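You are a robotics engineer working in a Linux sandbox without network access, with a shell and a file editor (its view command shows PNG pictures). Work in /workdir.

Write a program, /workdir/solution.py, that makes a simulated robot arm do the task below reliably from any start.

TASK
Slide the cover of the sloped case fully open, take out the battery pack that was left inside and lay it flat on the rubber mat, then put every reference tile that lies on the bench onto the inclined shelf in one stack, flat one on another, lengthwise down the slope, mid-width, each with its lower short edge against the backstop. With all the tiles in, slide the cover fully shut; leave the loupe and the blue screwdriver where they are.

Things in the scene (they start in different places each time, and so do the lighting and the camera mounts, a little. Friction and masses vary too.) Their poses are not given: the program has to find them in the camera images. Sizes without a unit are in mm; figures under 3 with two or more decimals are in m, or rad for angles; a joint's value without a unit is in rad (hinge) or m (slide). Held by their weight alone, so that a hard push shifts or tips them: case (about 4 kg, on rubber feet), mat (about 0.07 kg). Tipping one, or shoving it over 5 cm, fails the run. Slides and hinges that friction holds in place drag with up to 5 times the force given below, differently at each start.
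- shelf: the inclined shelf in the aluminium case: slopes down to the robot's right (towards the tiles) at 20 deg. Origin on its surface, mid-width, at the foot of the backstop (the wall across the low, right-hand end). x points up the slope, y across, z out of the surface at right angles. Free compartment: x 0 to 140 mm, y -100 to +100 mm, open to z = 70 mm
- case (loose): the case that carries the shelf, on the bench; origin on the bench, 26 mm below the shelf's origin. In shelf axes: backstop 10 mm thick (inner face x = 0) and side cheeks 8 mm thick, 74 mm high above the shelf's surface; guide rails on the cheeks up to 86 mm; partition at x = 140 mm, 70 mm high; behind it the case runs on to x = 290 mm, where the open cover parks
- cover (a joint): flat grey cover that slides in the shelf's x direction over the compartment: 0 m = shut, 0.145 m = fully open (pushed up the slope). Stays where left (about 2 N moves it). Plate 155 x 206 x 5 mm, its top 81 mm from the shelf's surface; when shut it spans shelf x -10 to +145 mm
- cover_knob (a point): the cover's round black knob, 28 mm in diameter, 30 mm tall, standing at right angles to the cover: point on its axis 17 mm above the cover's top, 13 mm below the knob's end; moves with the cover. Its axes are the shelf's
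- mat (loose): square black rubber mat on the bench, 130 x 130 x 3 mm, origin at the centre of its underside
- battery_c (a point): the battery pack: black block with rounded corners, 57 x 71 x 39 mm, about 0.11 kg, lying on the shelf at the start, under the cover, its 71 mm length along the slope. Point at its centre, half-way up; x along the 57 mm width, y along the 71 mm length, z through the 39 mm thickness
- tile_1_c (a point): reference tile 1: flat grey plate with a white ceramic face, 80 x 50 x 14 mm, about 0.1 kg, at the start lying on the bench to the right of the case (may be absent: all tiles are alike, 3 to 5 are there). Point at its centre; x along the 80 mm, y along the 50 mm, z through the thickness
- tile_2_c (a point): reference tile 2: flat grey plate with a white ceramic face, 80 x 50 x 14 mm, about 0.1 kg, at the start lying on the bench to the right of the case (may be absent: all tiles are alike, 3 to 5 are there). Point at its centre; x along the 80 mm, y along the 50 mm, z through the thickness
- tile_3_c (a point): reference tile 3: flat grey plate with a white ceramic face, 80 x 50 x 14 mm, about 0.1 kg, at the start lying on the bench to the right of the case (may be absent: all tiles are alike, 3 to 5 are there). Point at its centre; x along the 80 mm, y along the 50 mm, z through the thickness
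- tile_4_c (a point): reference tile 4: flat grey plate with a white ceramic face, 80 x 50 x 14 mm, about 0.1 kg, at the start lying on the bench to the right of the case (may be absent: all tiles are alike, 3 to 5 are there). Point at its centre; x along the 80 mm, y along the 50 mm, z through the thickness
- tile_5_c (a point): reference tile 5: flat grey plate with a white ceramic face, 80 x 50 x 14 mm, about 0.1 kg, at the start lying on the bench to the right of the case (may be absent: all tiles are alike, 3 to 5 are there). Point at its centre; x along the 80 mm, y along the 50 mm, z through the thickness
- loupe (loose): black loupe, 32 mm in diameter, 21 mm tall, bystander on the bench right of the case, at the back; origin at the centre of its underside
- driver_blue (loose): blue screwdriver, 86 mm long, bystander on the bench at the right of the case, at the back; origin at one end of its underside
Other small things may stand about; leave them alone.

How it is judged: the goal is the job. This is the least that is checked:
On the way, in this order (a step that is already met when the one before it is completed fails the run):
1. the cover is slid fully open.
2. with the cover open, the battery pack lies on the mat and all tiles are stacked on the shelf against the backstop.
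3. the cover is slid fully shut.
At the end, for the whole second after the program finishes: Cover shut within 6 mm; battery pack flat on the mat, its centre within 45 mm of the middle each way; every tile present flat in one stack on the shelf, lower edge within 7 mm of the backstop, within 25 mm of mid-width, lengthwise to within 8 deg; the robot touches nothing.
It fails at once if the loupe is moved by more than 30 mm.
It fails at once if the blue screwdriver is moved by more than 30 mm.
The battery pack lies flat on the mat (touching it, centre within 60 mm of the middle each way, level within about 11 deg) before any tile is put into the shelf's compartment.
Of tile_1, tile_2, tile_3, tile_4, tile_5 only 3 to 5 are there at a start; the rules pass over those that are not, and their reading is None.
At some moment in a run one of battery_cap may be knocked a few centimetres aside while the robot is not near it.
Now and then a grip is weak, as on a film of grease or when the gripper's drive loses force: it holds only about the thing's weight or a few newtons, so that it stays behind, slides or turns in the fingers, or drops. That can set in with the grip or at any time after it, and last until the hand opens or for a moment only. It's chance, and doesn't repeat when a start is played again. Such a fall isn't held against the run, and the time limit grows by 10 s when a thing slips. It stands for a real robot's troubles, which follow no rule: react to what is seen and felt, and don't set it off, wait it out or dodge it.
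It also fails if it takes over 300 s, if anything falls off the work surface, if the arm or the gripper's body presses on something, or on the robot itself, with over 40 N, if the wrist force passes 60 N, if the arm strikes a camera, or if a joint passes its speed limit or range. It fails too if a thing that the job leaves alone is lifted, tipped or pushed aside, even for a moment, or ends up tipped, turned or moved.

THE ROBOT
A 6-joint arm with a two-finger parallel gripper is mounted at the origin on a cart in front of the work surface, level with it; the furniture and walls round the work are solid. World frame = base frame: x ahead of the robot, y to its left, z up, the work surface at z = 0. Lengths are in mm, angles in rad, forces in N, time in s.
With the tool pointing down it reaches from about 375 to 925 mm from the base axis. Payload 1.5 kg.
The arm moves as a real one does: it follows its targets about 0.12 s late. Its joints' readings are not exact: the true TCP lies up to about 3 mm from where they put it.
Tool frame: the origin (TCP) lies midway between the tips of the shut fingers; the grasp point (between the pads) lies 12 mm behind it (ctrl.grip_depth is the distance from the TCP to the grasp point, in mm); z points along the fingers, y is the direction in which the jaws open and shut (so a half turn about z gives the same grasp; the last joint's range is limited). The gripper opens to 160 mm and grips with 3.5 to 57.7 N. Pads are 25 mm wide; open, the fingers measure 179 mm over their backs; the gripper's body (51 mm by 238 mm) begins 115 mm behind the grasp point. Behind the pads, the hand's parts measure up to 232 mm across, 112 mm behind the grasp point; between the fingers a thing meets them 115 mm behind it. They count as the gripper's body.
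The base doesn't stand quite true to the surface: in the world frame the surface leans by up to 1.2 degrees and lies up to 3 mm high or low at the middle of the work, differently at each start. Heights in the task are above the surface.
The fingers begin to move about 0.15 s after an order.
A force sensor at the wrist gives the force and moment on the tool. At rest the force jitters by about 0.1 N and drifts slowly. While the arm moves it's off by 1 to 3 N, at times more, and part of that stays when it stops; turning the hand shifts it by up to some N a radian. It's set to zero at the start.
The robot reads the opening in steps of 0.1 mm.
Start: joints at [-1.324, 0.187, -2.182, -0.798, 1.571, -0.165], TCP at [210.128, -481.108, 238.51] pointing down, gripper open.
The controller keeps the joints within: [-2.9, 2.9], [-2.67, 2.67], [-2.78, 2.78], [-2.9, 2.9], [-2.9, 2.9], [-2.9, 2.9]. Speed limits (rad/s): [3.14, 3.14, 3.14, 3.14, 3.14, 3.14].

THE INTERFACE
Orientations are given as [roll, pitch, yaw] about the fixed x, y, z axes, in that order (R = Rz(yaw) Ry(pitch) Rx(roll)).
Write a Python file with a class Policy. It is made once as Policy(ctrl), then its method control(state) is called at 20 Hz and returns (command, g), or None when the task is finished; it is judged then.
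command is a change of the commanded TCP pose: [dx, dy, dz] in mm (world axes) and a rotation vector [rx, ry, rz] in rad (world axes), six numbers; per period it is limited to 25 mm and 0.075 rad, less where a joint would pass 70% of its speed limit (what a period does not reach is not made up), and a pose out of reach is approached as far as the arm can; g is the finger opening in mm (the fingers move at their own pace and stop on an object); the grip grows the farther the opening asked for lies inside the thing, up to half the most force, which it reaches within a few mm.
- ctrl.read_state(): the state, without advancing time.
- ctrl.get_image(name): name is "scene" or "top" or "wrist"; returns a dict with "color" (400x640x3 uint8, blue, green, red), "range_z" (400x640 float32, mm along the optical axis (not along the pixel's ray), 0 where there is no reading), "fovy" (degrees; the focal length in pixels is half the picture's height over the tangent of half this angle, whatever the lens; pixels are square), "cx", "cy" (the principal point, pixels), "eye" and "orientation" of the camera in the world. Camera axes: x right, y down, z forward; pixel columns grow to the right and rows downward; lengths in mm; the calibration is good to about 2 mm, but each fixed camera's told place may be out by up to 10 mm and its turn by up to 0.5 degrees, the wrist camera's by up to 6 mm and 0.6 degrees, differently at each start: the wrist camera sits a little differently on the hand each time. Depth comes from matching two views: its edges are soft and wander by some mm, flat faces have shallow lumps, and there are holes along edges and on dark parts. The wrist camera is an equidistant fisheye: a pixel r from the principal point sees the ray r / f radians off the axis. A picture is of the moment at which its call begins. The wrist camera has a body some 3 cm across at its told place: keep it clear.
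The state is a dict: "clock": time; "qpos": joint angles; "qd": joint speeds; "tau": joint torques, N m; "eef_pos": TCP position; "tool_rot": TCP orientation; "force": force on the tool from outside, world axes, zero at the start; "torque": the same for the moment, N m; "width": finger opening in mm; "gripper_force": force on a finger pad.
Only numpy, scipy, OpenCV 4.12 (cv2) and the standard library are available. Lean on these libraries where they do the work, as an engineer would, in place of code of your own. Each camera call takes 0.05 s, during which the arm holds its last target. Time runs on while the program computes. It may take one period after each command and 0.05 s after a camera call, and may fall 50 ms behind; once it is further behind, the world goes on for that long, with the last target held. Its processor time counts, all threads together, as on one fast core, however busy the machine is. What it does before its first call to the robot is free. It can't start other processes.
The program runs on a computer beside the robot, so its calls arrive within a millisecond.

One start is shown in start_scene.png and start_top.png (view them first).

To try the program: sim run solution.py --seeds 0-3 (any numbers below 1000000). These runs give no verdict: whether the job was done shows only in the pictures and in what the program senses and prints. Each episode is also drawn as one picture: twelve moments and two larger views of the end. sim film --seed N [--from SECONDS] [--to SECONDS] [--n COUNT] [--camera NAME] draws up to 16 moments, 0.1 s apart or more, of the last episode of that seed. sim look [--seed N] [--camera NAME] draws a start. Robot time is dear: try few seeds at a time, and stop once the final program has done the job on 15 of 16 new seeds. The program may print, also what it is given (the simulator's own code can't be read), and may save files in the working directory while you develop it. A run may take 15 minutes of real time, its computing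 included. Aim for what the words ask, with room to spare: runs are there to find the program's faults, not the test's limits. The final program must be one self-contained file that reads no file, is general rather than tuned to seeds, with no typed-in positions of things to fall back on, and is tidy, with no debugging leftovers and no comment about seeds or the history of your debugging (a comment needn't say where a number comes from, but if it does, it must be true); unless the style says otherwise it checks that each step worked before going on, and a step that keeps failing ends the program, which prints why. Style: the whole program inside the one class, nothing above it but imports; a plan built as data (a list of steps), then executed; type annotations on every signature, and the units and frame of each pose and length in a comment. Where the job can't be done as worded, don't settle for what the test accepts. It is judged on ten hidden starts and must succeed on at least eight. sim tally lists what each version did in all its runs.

View /workdir/start_scene.png

View /workdir/start_top.png

```bash
cd /workdir; ls -la; sim --help; sim run --help; sim look --help; sim film --help; nproc; python3 -V
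```

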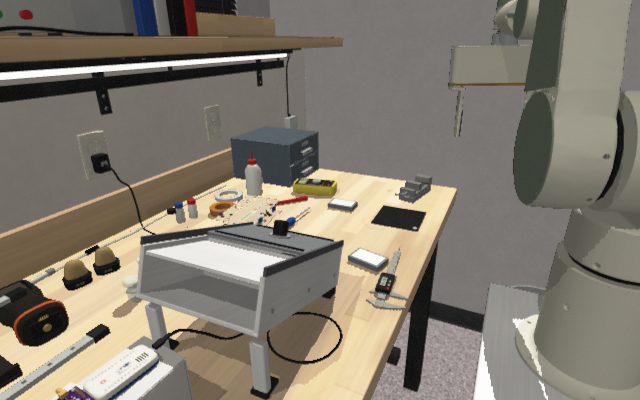

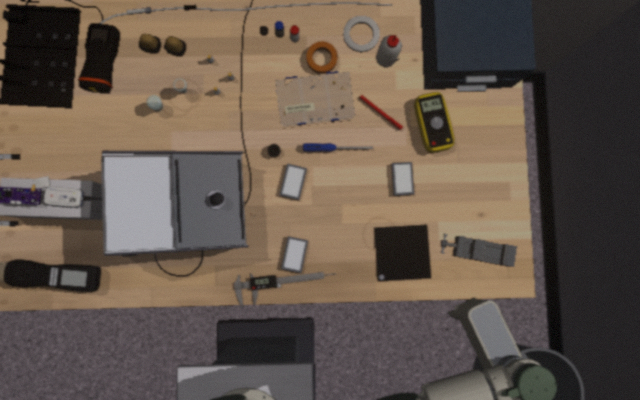

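```text
total 740
drwxr-xr-x  3 agent agent   4096 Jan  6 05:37 .
drwxr-xr-x 23 root  root    4096 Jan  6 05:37 ..
drwxr-xr-x  2 agent agent   4096 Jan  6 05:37 pics
-rw-r--r--  1 agent agent 354678 Jan  1  1970 start_scene.png
-rw-r--r--  1 agent agent 387282 Jan  1  1970 start_top.png
usage: sim [-h] {run,look,film,tally} ...

positional arguments:
  {run,look,film,tally}

options:
  -h, --help            show this help message and exit
usage: sim run [-h] [--seeds SEEDS] [--film] program

positional arguments:
  program

options:
  -h, --help     show this help message and exit
  --seeds SEEDS
  --film
usage: sim look [-h] [--seed SEED] [--camera CAMERA]

options:
  -h, --help       show this help message and exit
  --seed SEED
  --camera CAMERA
usage: sim film [-h] [--seed SEED] [--from START] [--to STOP] [--n N]
                [--camera CAMERA]

options:
  -h, --help       show this help message and exit
  --seed SEED
  --from START
  --to STOP
  --n N
  --camera CAMERA
4
Python 3.13.15
```

```bash
cd /workdir; mkdir -p d; cat > cap.py <<'E'
import numpy as np, pickle, time, os
class Policy:
    def __init__(s, ctrl):
        s.c=ctrl
    def control(s, st):
        d={n:s.c.get_image(n) for n in ("scene","top","wrist")}
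        d['top2']=s.c.get_image('top')
        d['st']=st
        k=int(abs(d['top']['eye'][0])*1000)
        pickle.dump(d,open(f'/workdir/d/cap_{k}.pkl','wb'))
        print(k,st, [a for a in dir(s.c)], s.c.grip_depth)
        for n in ("scene","top","wrist"): print(n,{a:b for a,b in d[n].items() if a not in('color','range_z')})
        return None
E
sim run cap.py --seeds 0-7; ls d pics
```

```text
seed 0: ran (1.5 s)
  peaks (forces smoothed over 0.04 s; joint_speed as a share of its limit): {'wrist_N': 0.03, 'joint_speed': 0.0}
  printed:
    432846 {'clock': 0.0, 'qpos': array([-1.32414877,  0.18701578, -2.1815795 , -0.79181748,  1.57089461,
           -0.16520503]), 'qd': array([ 4.98566230e-04, -4.40103501e-04, -4.11202830e-04, -8.13821756e-04,
           -8.26072440e-04,  9.37744888e-05]), 'tau': array([-2.12320146e-01, -3.38250083e+01,  2.18575017e+01, -5.02825699e+00,
           -2.30142429e-02,  2.72838614e-05]), 'eef_pos': array([ 209.77172077, -479.47629624,  237.25716731]), 'tool_rot': array([-3.14051202,  0.00588388, -1.15894085]), 'force': array([0., 0., 0.]), 'torque': array([-7.85358480e-05, -1.10502447e-03,  6.68440795e-04]), 'gripper_force': 0.0, 'width': 160.00799999999998} ['MotionError', '__class__', '__delattr__', '__dict__', '__dir__', '__doc__', '__eq__', '__format__', '__ge__', '__getattribute__', '__getstate__', '__gt__', '__hash__', '__init__', '__init_subclass__', '__le__', '__lt__', '__module__', '__ne__', '__new__', '__reduce__', '__reduce_ex__', '__repr__', '__setattr__', '__sizeof__', '__str__', '__subclasshook__', '__weakref__', 'get_image', 'grip_depth', 'read_state'] 11.5
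    scene {'fovy': 55.357577958101814, 'cx': 319.3424210622633, 'cy': 200.19545091013023, 'eye': array([150.01013152, 564.7607426 , 487.88753803]), 'orientation': array([-2.01058804,  0.02659796, -2.69676279])}
    top {'fovy': 37.76004452255293, 'cx': 312.0558774700655, 'cy': 194.39310175965954, 'eye': array([ 432.8465482 , -147.80373505, 1419.15177877]), 'orientation': array([-3.05451026,  0.00970144, -1.57096973])}
    wrist {'fovy': 65.70646984690485, 'cx': 324.8459753735523, 'cy': 201.84550784085184, 'eye': array([ 222.07830162, -560.06208871,  436.52774408]), 'orientation': array([ 2.88967229e+00,  5.02404595e-04, -2.72930273e+00])}
seed 1: ran (1.5 s)
  peaks (forces smoothed over 0.04 s; joint_speed as a share of its limit): {'wrist_N': 0.04, 'joint_speed': 0.0}
  printed:
    450523 {'clock': 0.0, 'qpos': array([-1.32433679,  0.18701814, -2.18158224, -0.79183912,  1.57072466,
           -0.16519781]), 'qd': array([ 2.16927613e-04,  3.53275291e-05, -4.41416093e-04, -2.24166428e-04,
            1.32143618e-03,  9.61045863e-04]), 'tau': array([ 4.78147583e-01, -3.41630640e+01,  2.17245030e+01, -5.01226041e+00,
            2.85877983e-02,  3.49842596e-03]), 'eef_pos': array([ 209.63727136, -479.53134023,  237.25918594]), 'tool_rot': array([-3.14068242,  0.00589551, -1.15913607]), 'force': array([0., 0., 0.]), 'torque': array([0.01280786, 0.00853808, 0.00482614]), 'gripper_force': 0.0, 'width': 160.00799999999998} ['MotionError', '__class__', '__delattr__', '__dict__', '__dir__', '__doc__', '__eq__', '__format__', '__ge__', '__getattribute__', '__getstate__', '__gt__', '__hash__', '__init__', '__init_subclass__', '__le__', '__lt__', '__module__', '__ne__', '__new__', '__reduce__', '__reduce_ex__', '__repr__', '__setattr__', '__sizeof__', '__str__', '__subclasshook__', '__weakref__', 'get_image', 'grip_depth', 'read_state'] 11.5
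    scene {'fovy': 55.357577958101814, 'cx': 319.3424210622633, 'cy': 200.19545091013023, 'eye': array([175.66482655, 590.22309591, 480.99681242]), 'orientation': array([-2.01394485, -0.00976033, -2.6488487 ])}
    top {'fovy': 37.76004452255293, 'cx': 312.0558774700655, 'cy': 194.39310175965954, 'eye': array([ 450.52318322, -139.64368935, 1410.12203541]), 'orientation': array([-3.09489573, -0.0041823 , -1.58987612])}
    wrist {'fovy': 65.70646984690485, 'cx': 324.8459753735523, 'cy': 201.84550784085184, 'eye': array([ 221.95338161, -560.1110495 ,  436.53556093]), 'orientation': array([ 2.88966290e+00,  3.29315137e-04, -2.72949395e+00])}
seed 2: ran (1.5 s)
  peaks (forces smoothed over 0.04 s; joint_speed as a share of its limit): {'wrist_N': 0.03, 'joint_speed': 0.0}
  printed:
    411890 {'clock': 0.0, 'qpos': array([-1.32409903,  0.1870179 , -2.18158143, -0.79181377,  1.57092982,
           -0.16519717]), 'qd': array([-0.00049251, -0.00050771,  0.00094505,  0.00022121,  0.00059132,
           -0.00080531]), 'tau': array([-3.73021454e-01, -3.37591100e+01,  2.18856184e+01, -5.03145123e+00,
           -3.24629396e-02, -2.63497222e-03]), 'eef_pos': array([ 209.80441706, -479.4613308 ,  237.25447503]), 'tool_rot': array([-3.14047606,  0.00588574, -1.15889897]), 'force': array([0., 0., 0.]), 'torque': array([-0.00019662,  0.0018607 ,  0.00140314]), 'gripper_force': 0.0, 'width': 160.00799999999998} ['MotionError', '__class__', '__delattr__', '__dict__', '__dir__', '__doc__', '__eq__', '__format__', '__ge__', '__getattribute__', '__getstate__', '__gt__', '__hash__', '__init__', '__init_subclass__', '__le__', '__lt__', '__module__', '__ne__', '__new__', '__reduce__', '__reduce_ex__', '__repr__', '__setattr__', '__sizeof__', '__str__', '__subclasshook__', '__weakref__', 'get_image', 'grip_depth', 'read_state'] 11.5
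    scene {'fovy': 55.357577958101814, 'cx': 319.3424210622633, 'cy': 200.19545091013023, 'eye': array([142.18512493, 566.33198081, 489.73074316]), 'orientation': array([-2.02337451,  0.00797485, -2.66275562])}
    top {'fovy': 37.76004452255293, 'cx': 312.0558774700655, 'cy': 194.39310175965954, 'eye': array([ 411.89051559, -170.62683552, 1440.84399866]), 'orientation': array([-3.05214248,  0.0203764 , -1.6007561 ])}
    wrist {'fovy': 65.70646984690485, 'cx': 324.8459753735523, 'cy': 201.84550784085184, 'eye': array([ 222.09568054, -560.05689447,  436.52764994]), 'orientation': array([ 2.88967427e+00,  5.39972879e-04, -2.72925877e+00])}
seed 3: ran (1.5 s)
  peaks (forces smoothed over 0.04 s; joint_speed as a share of its limit): {'wrist_N': 0.03, 'joint_speed': 0.0}
  printed:
    403280 {'clock': 0.0, 'qpos': array([-1.32402341,  0.19249949, -2.18157906, -0.79190455,  1.57102427,
           -0.16520082]), 'qd': array([-0.00048352,  0.00051216,  0.00059043, -0.00037139, -0.00072376,
           -0.00060654]), 'tau': array([-6.40762050e-01, -3.19504305e+01,  2.15972644e+01, -4.96136140e+00,
           -4.92356116e-02, -2.26875305e-03]), 'eef_pos': array([ 209.73344842, -478.91340937,  234.44603203]), 'tool_rot': array([-3.13949667,  0.01118527, -1.15881217]), 'force': array([0., 0., 0.]), 'torque': array([-0.01008292,  0.00157926,  0.00768646]), 'gripper_force': 0.0, 'width': 160.00799999999998} ['MotionError', '__class__', '__delattr__', '__dict__', '__dir__', '__doc__', '__eq__', '__format__', '__ge__', '__getattribute__', '__getstate__', '__gt__', '__hash__', '__init__', '__init_subclass__', '__le__', '__lt__', '__module__', '__ne__', '__new__', '__reduce__', '__reduce_ex__', '__repr__', '__setattr__', '__sizeof__', '__str__', '__subclasshook__', '__weakref__', 'get_image', 'grip_depth', 'read_state'] 11.5
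    scene {'fovy': 55.357577958101814, 'cx': 319.3424210622633, 'cy': 200.19545091013023, 'eye': array([145.16688768, 582.86954832, 480.47931861]), 'orientation': array([-1.99568228e+00, -4.54942282e-04, -2.65093941e+00])}
    top {'fovy': 37.76004452255293, 'cx': 312.0558774700655, 'cy': 194.39310175965954, 'eye': array([ 403.28094353, -159.057607  , 1431.34919249]), 'orientation': array([-3.05102887,  0.00715924, -1.58305571])}
    wrist {'fovy': 65.70646984690485, 'cx': 324.8459753735523, 'cy': 201.84550784085184, 'eye': array([ 222.28144151, -560.54844251,  433.27346436]), 'orientation': array([ 2.88436766e+00,  1.51495759e-03, -2.72918768e+00])}
seed 4: ran (1.5 s)
  peaks (forces smoothed over 0.04 s; joint_speed as a share of its limit): {'wrist_N': 0.04, 'joint_speed': 0.0}
  printed:
    446701 {'clock': 0.0, 'qpos': array([-1.32431529,  0.18701829, -2.18158124, -0.79184273,  1.57076432,
           -0.16519923]), 'qd': array([-2.75268896e-05,  1.35353736e-05,  4.95845522e-05, -3.37279835e-04,
           -2.25750464e-04,  8.53145568e-05]), 'tau': array([ 4.00543318e-01, -3.43199915e+01,  2.16639716e+01, -5.00539252e+00,
            9.54916039e-03, -2.12729998e-03]), 'eef_pos': array([ 209.65852495, -479.52562251,  237.26028328]), 'tool_rot': array([-3.14064402,  0.00588459, -1.15911318]), 'force': array([0., 0., 0.]), 'torque': array([ 0.00178863, -0.00334533,  0.01565453]), 'gripper_force': 0.0, 'width': 160.00799999999998} ['MotionError', '__class__', '__delattr__', '__dict__', '__dir__', '__doc__', '__eq__', '__format__', '__ge__', '__getattribute__', '__getstate__', '__gt__', '__hash__', '__init__', '__init_subclass__', '__le__', '__lt__', '__module__', '__ne__', '__new__', '__reduce__', '__reduce_ex__', '__repr__', '__setattr__', '__sizeof__', '__str__', '__subclasshook__', '__weakref__', 'get_image', 'grip_depth', 'read_state'] 11.5
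    scene {'fovy': 55.357577958101814, 'cx': 319.3424210622633, 'cy': 200.19545091013023, 'eye': array([166.74541326, 597.02661708, 505.86757766]), 'orientation': array([-2.02166478, -0.02157383, -2.66263045])}
    top {'fovy': 37.76004452255293, 'cx': 312.0558774700655, 'cy': 194.39310175965954, 'eye': array([ 446.70108069, -138.6033875 , 1407.60434989]), 'orientation': array([-3.06342104, -0.00912815, -1.60621144])}
    wrist {'fovy': 65.70646984690485, 'cx': 324.8459753735523, 'cy': 201.84550784085184, 'eye': array([ 221.96758373, -560.10643927,  436.53748277]), 'orientation': array([ 2.88967657e+00,  3.67290384e-04, -2.72947270e+00])}
seed 5: ran (1.5 s)
  peaks (forces smoothed over 0.04 s; joint_speed as a share of its limit): {'wrist_N': 0.07, 'joint_speed': 0.0}
  printed:
    406404 {'clock': 0.0, 'qpos': array([-1.32411002,  0.18701539, -2.18158278, -0.79185204,  1.57088385,
           -0.16520318]), 'qd': array([ 5.32406486e-04,  1.19465974e-03, -1.71382616e-05, -2.94157126e-04,
            6.71428678e-04, -3.82137166e-04]), 'tau': array([-5.06663413e-01, -3.35923962e+01,  2.19494163e+01, -5.03471865e+00,
           -3.52442808e-02,  1.89442878e-03]), 'eef_pos': array([ 209.78935739, -479.47655874,  237.26301504]), 'tool_rot': array([-3.14052785,  0.0058544 , -1.15890399]), 'force': array([0., 0., 0.]), 'torque': array([-0.01506578, -0.0052988 , -0.00128532]), 'gripper_force': 0.0, 'width': 160.00799999999998} ['MotionError', '__class__', '__delattr__', '__dict__', '__dir__', '__doc__', '__eq__', '__format__', '__ge__', '__getattribute__', '__getstate__', '__gt__', '__hash__', '__init__', '__init_subclass__', '__le__', '__lt__', '__module__', '__ne__', '__new__', '__reduce__', '__reduce_ex__', '__repr__', '__setattr__', '__sizeof__', '__str__', '__subclasshook__', '__weakref__', 'get_image', 'grip_depth', 'read_state'] 11.5
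    scene {'fovy': 55.357577958101814, 'cx': 319.3424210622633, 'cy': 200.19545091013023, 'eye': array([158.83094587, 592.04341081, 488.78895899]), 'orientation': array([-1.98191461,  0.0170776 , -2.64518486])}
    top {'fovy': 37.76004452255293, 'cx': 312.0558774700655, 'cy': 194.39310175965954, 'eye': array([ 406.40400794, -168.75067006, 1433.78284879]), 'orientation': array([-3.04590735,  0.01506743, -1.5933334 ])}
    wrist {'fovy': 65.70646984690485, 'cx': 324.8459753735523, 'cy': 201.84550784085184, 'eye': array([ 222.09135347, -560.06078798,  436.53731626]), 'orientation': array([ 2.88970002e+00,  4.85254624e-04, -2.72926714e+00])}
seed 6: ran (1.5 s)
  peaks (forces smoothed over 0.04 s; joint_speed as a share of its limit): {'wrist_N': 0.02, 'joint_speed': 0.0}
  printed:
    432417 {'clock': 0.0, 'qpos': array([-1.32429196,  0.19244698, -2.18157794, -0.79193545,  1.57073917,
           -0.1651968 ]), 'qd': array([-6.85474799e-04,  9.20353592e-04,  5.70213564e-04, -2.18760241e-05,
           -1.19424834e-04,  3.54343211e-04]), 'tau': array([ 2.56487569e-01, -3.16643343e+01,  2.17010230e+01, -4.97159725e+00,
            1.19846195e-02,  1.67218396e-03]), 'eef_pos': array([ 209.53232991, -479.00308764,  234.47986858]), 'tool_rot': array([-3.13979184,  0.0111488 , -1.1590848 ]), 'force': array([0., 0., 0.]), 'torque': array([ 0.00186343, -0.01008226,  0.00695209]), 'gripper_force': 0.0, 'width': 160.00799999999998} ['MotionError', '__class__', '__delattr__', '__dict__', '__dir__', '__doc__', '__eq__', '__format__', '__ge__', '__getattribute__', '__getstate__', '__gt__', '__hash__', '__init__', '__init_subclass__', '__le__', '__lt__', '__module__', '__ne__', '__new__', '__reduce__', '__reduce_ex__', '__repr__', '__setattr__', '__sizeof__', '__str__', '__subclasshook__', '__weakref__', 'get_image', 'grip_depth', 'read_state'] 11.5
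    scene {'fovy': 55.357577958101814, 'cx': 319.3424210622633, 'cy': 200.19545091013023, 'eye': array([175.75504677, 599.62243285, 512.04858253]), 'orientation': array([-2.00836616,  0.01132765, -2.67607302])}
    top {'fovy': 37.76004452255293, 'cx': 312.0558774700655, 'cy': 194.39310175965954, 'eye': array([ 432.41766683, -166.83741903, 1442.43791453]), 'orientation': array([-3.07234804,  0.00435338, -1.54541523])}
    wrist {'fovy': 65.70646984690485, 'cx': 324.8459753735523, 'cy': 201.84550784085184, 'eye': array([ 222.1102197 , -560.61088896,  433.31463625]), 'orientation': array([ 2.88440137e+00,  1.22792522e-03, -2.72945089e+00])}
seed 7: ran (1.5 s)
  peaks (forces smoothed over 0.04 s; joint_speed as a share of its limit): {'wrist_N': 0.04, 'joint_speed': 0.0}
  printed:
    414314 {'clock': 0.0, 'qpos': array([-1.32404149,  0.19240598, -2.18157933, -0.79187988,  1.57098552,
           -0.16520295]), 'qd': array([-0.00056684,  0.00010829,  0.00075993,  0.00037391,  0.00070615,
           -0.00062273]), 'tau': array([-5.81331254e-01, -3.13983033e+01,  2.18106876e+01, -4.98120626e+00,
           -4.70625948e-02, -5.22607604e-03]), 'eef_pos': array([ 209.71514296, -478.9225631 ,  234.48911304]), 'tool_rot': array([-3.13954615,  0.01112401, -1.15882823]), 'force': array([0., 0., 0.]), 'torque': array([ 0.01188118, -0.00414128, -0.01096994]), 'gripper_force': 0.0, 'width': 160.00799999999998} ['MotionError', '__class__', '__delattr__', '__dict__', '__dir__', '__doc__', '__eq__', '__format__', '__ge__', '__getattribute__', '__getstate__', '__gt__', '__hash__', '__init__', '__init_subclass__', '__le__', '__lt__', '__module__', '__ne__', '__new__', '__reduce__', '__reduce_ex__', '__repr__', '__setattr__', '__sizeof__', '__str__', '__subclasshook__', '__weakref__', 'get_image', 'grip_depth', 'read_state'] 11.5
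    scene {'fovy': 55.357577958101814, 'cx': 319.3424210622633, 'cy': 200.19545091013023, 'eye': array([130.3729062 , 572.37525384, 480.95827018]), 'orientation': array([-1.97486479,  0.02611768, -2.6493062 ])}
    top {'fovy': 37.76004452255293, 'cx': 312.0558774700655, 'cy': 194.39310175965954, 'eye': array([ 414.31419467, -157.2215295 , 1406.82977535]), 'orientation': array([-3.05887262, -0.00992822, -1.58499305])}
    wrist {'fovy': 65.70646984690485, 'cx': 324.8459753735523, 'cy': 201.84550784085184, 'eye': array([ 222.25936689, -560.54247089,  433.32276673]), 'orientation': array([ 2.88442516e+00,  1.46975377e-03, -2.72920334e+00])}
8 run
d:
cap_403280.pkl
cap_406404.pkl
cap_411890.pkl
cap_414314.pkl
cap_432417.pkl
cap_432846.pkl
cap_446701.pkl
cap_450523.pkl

pics:
```

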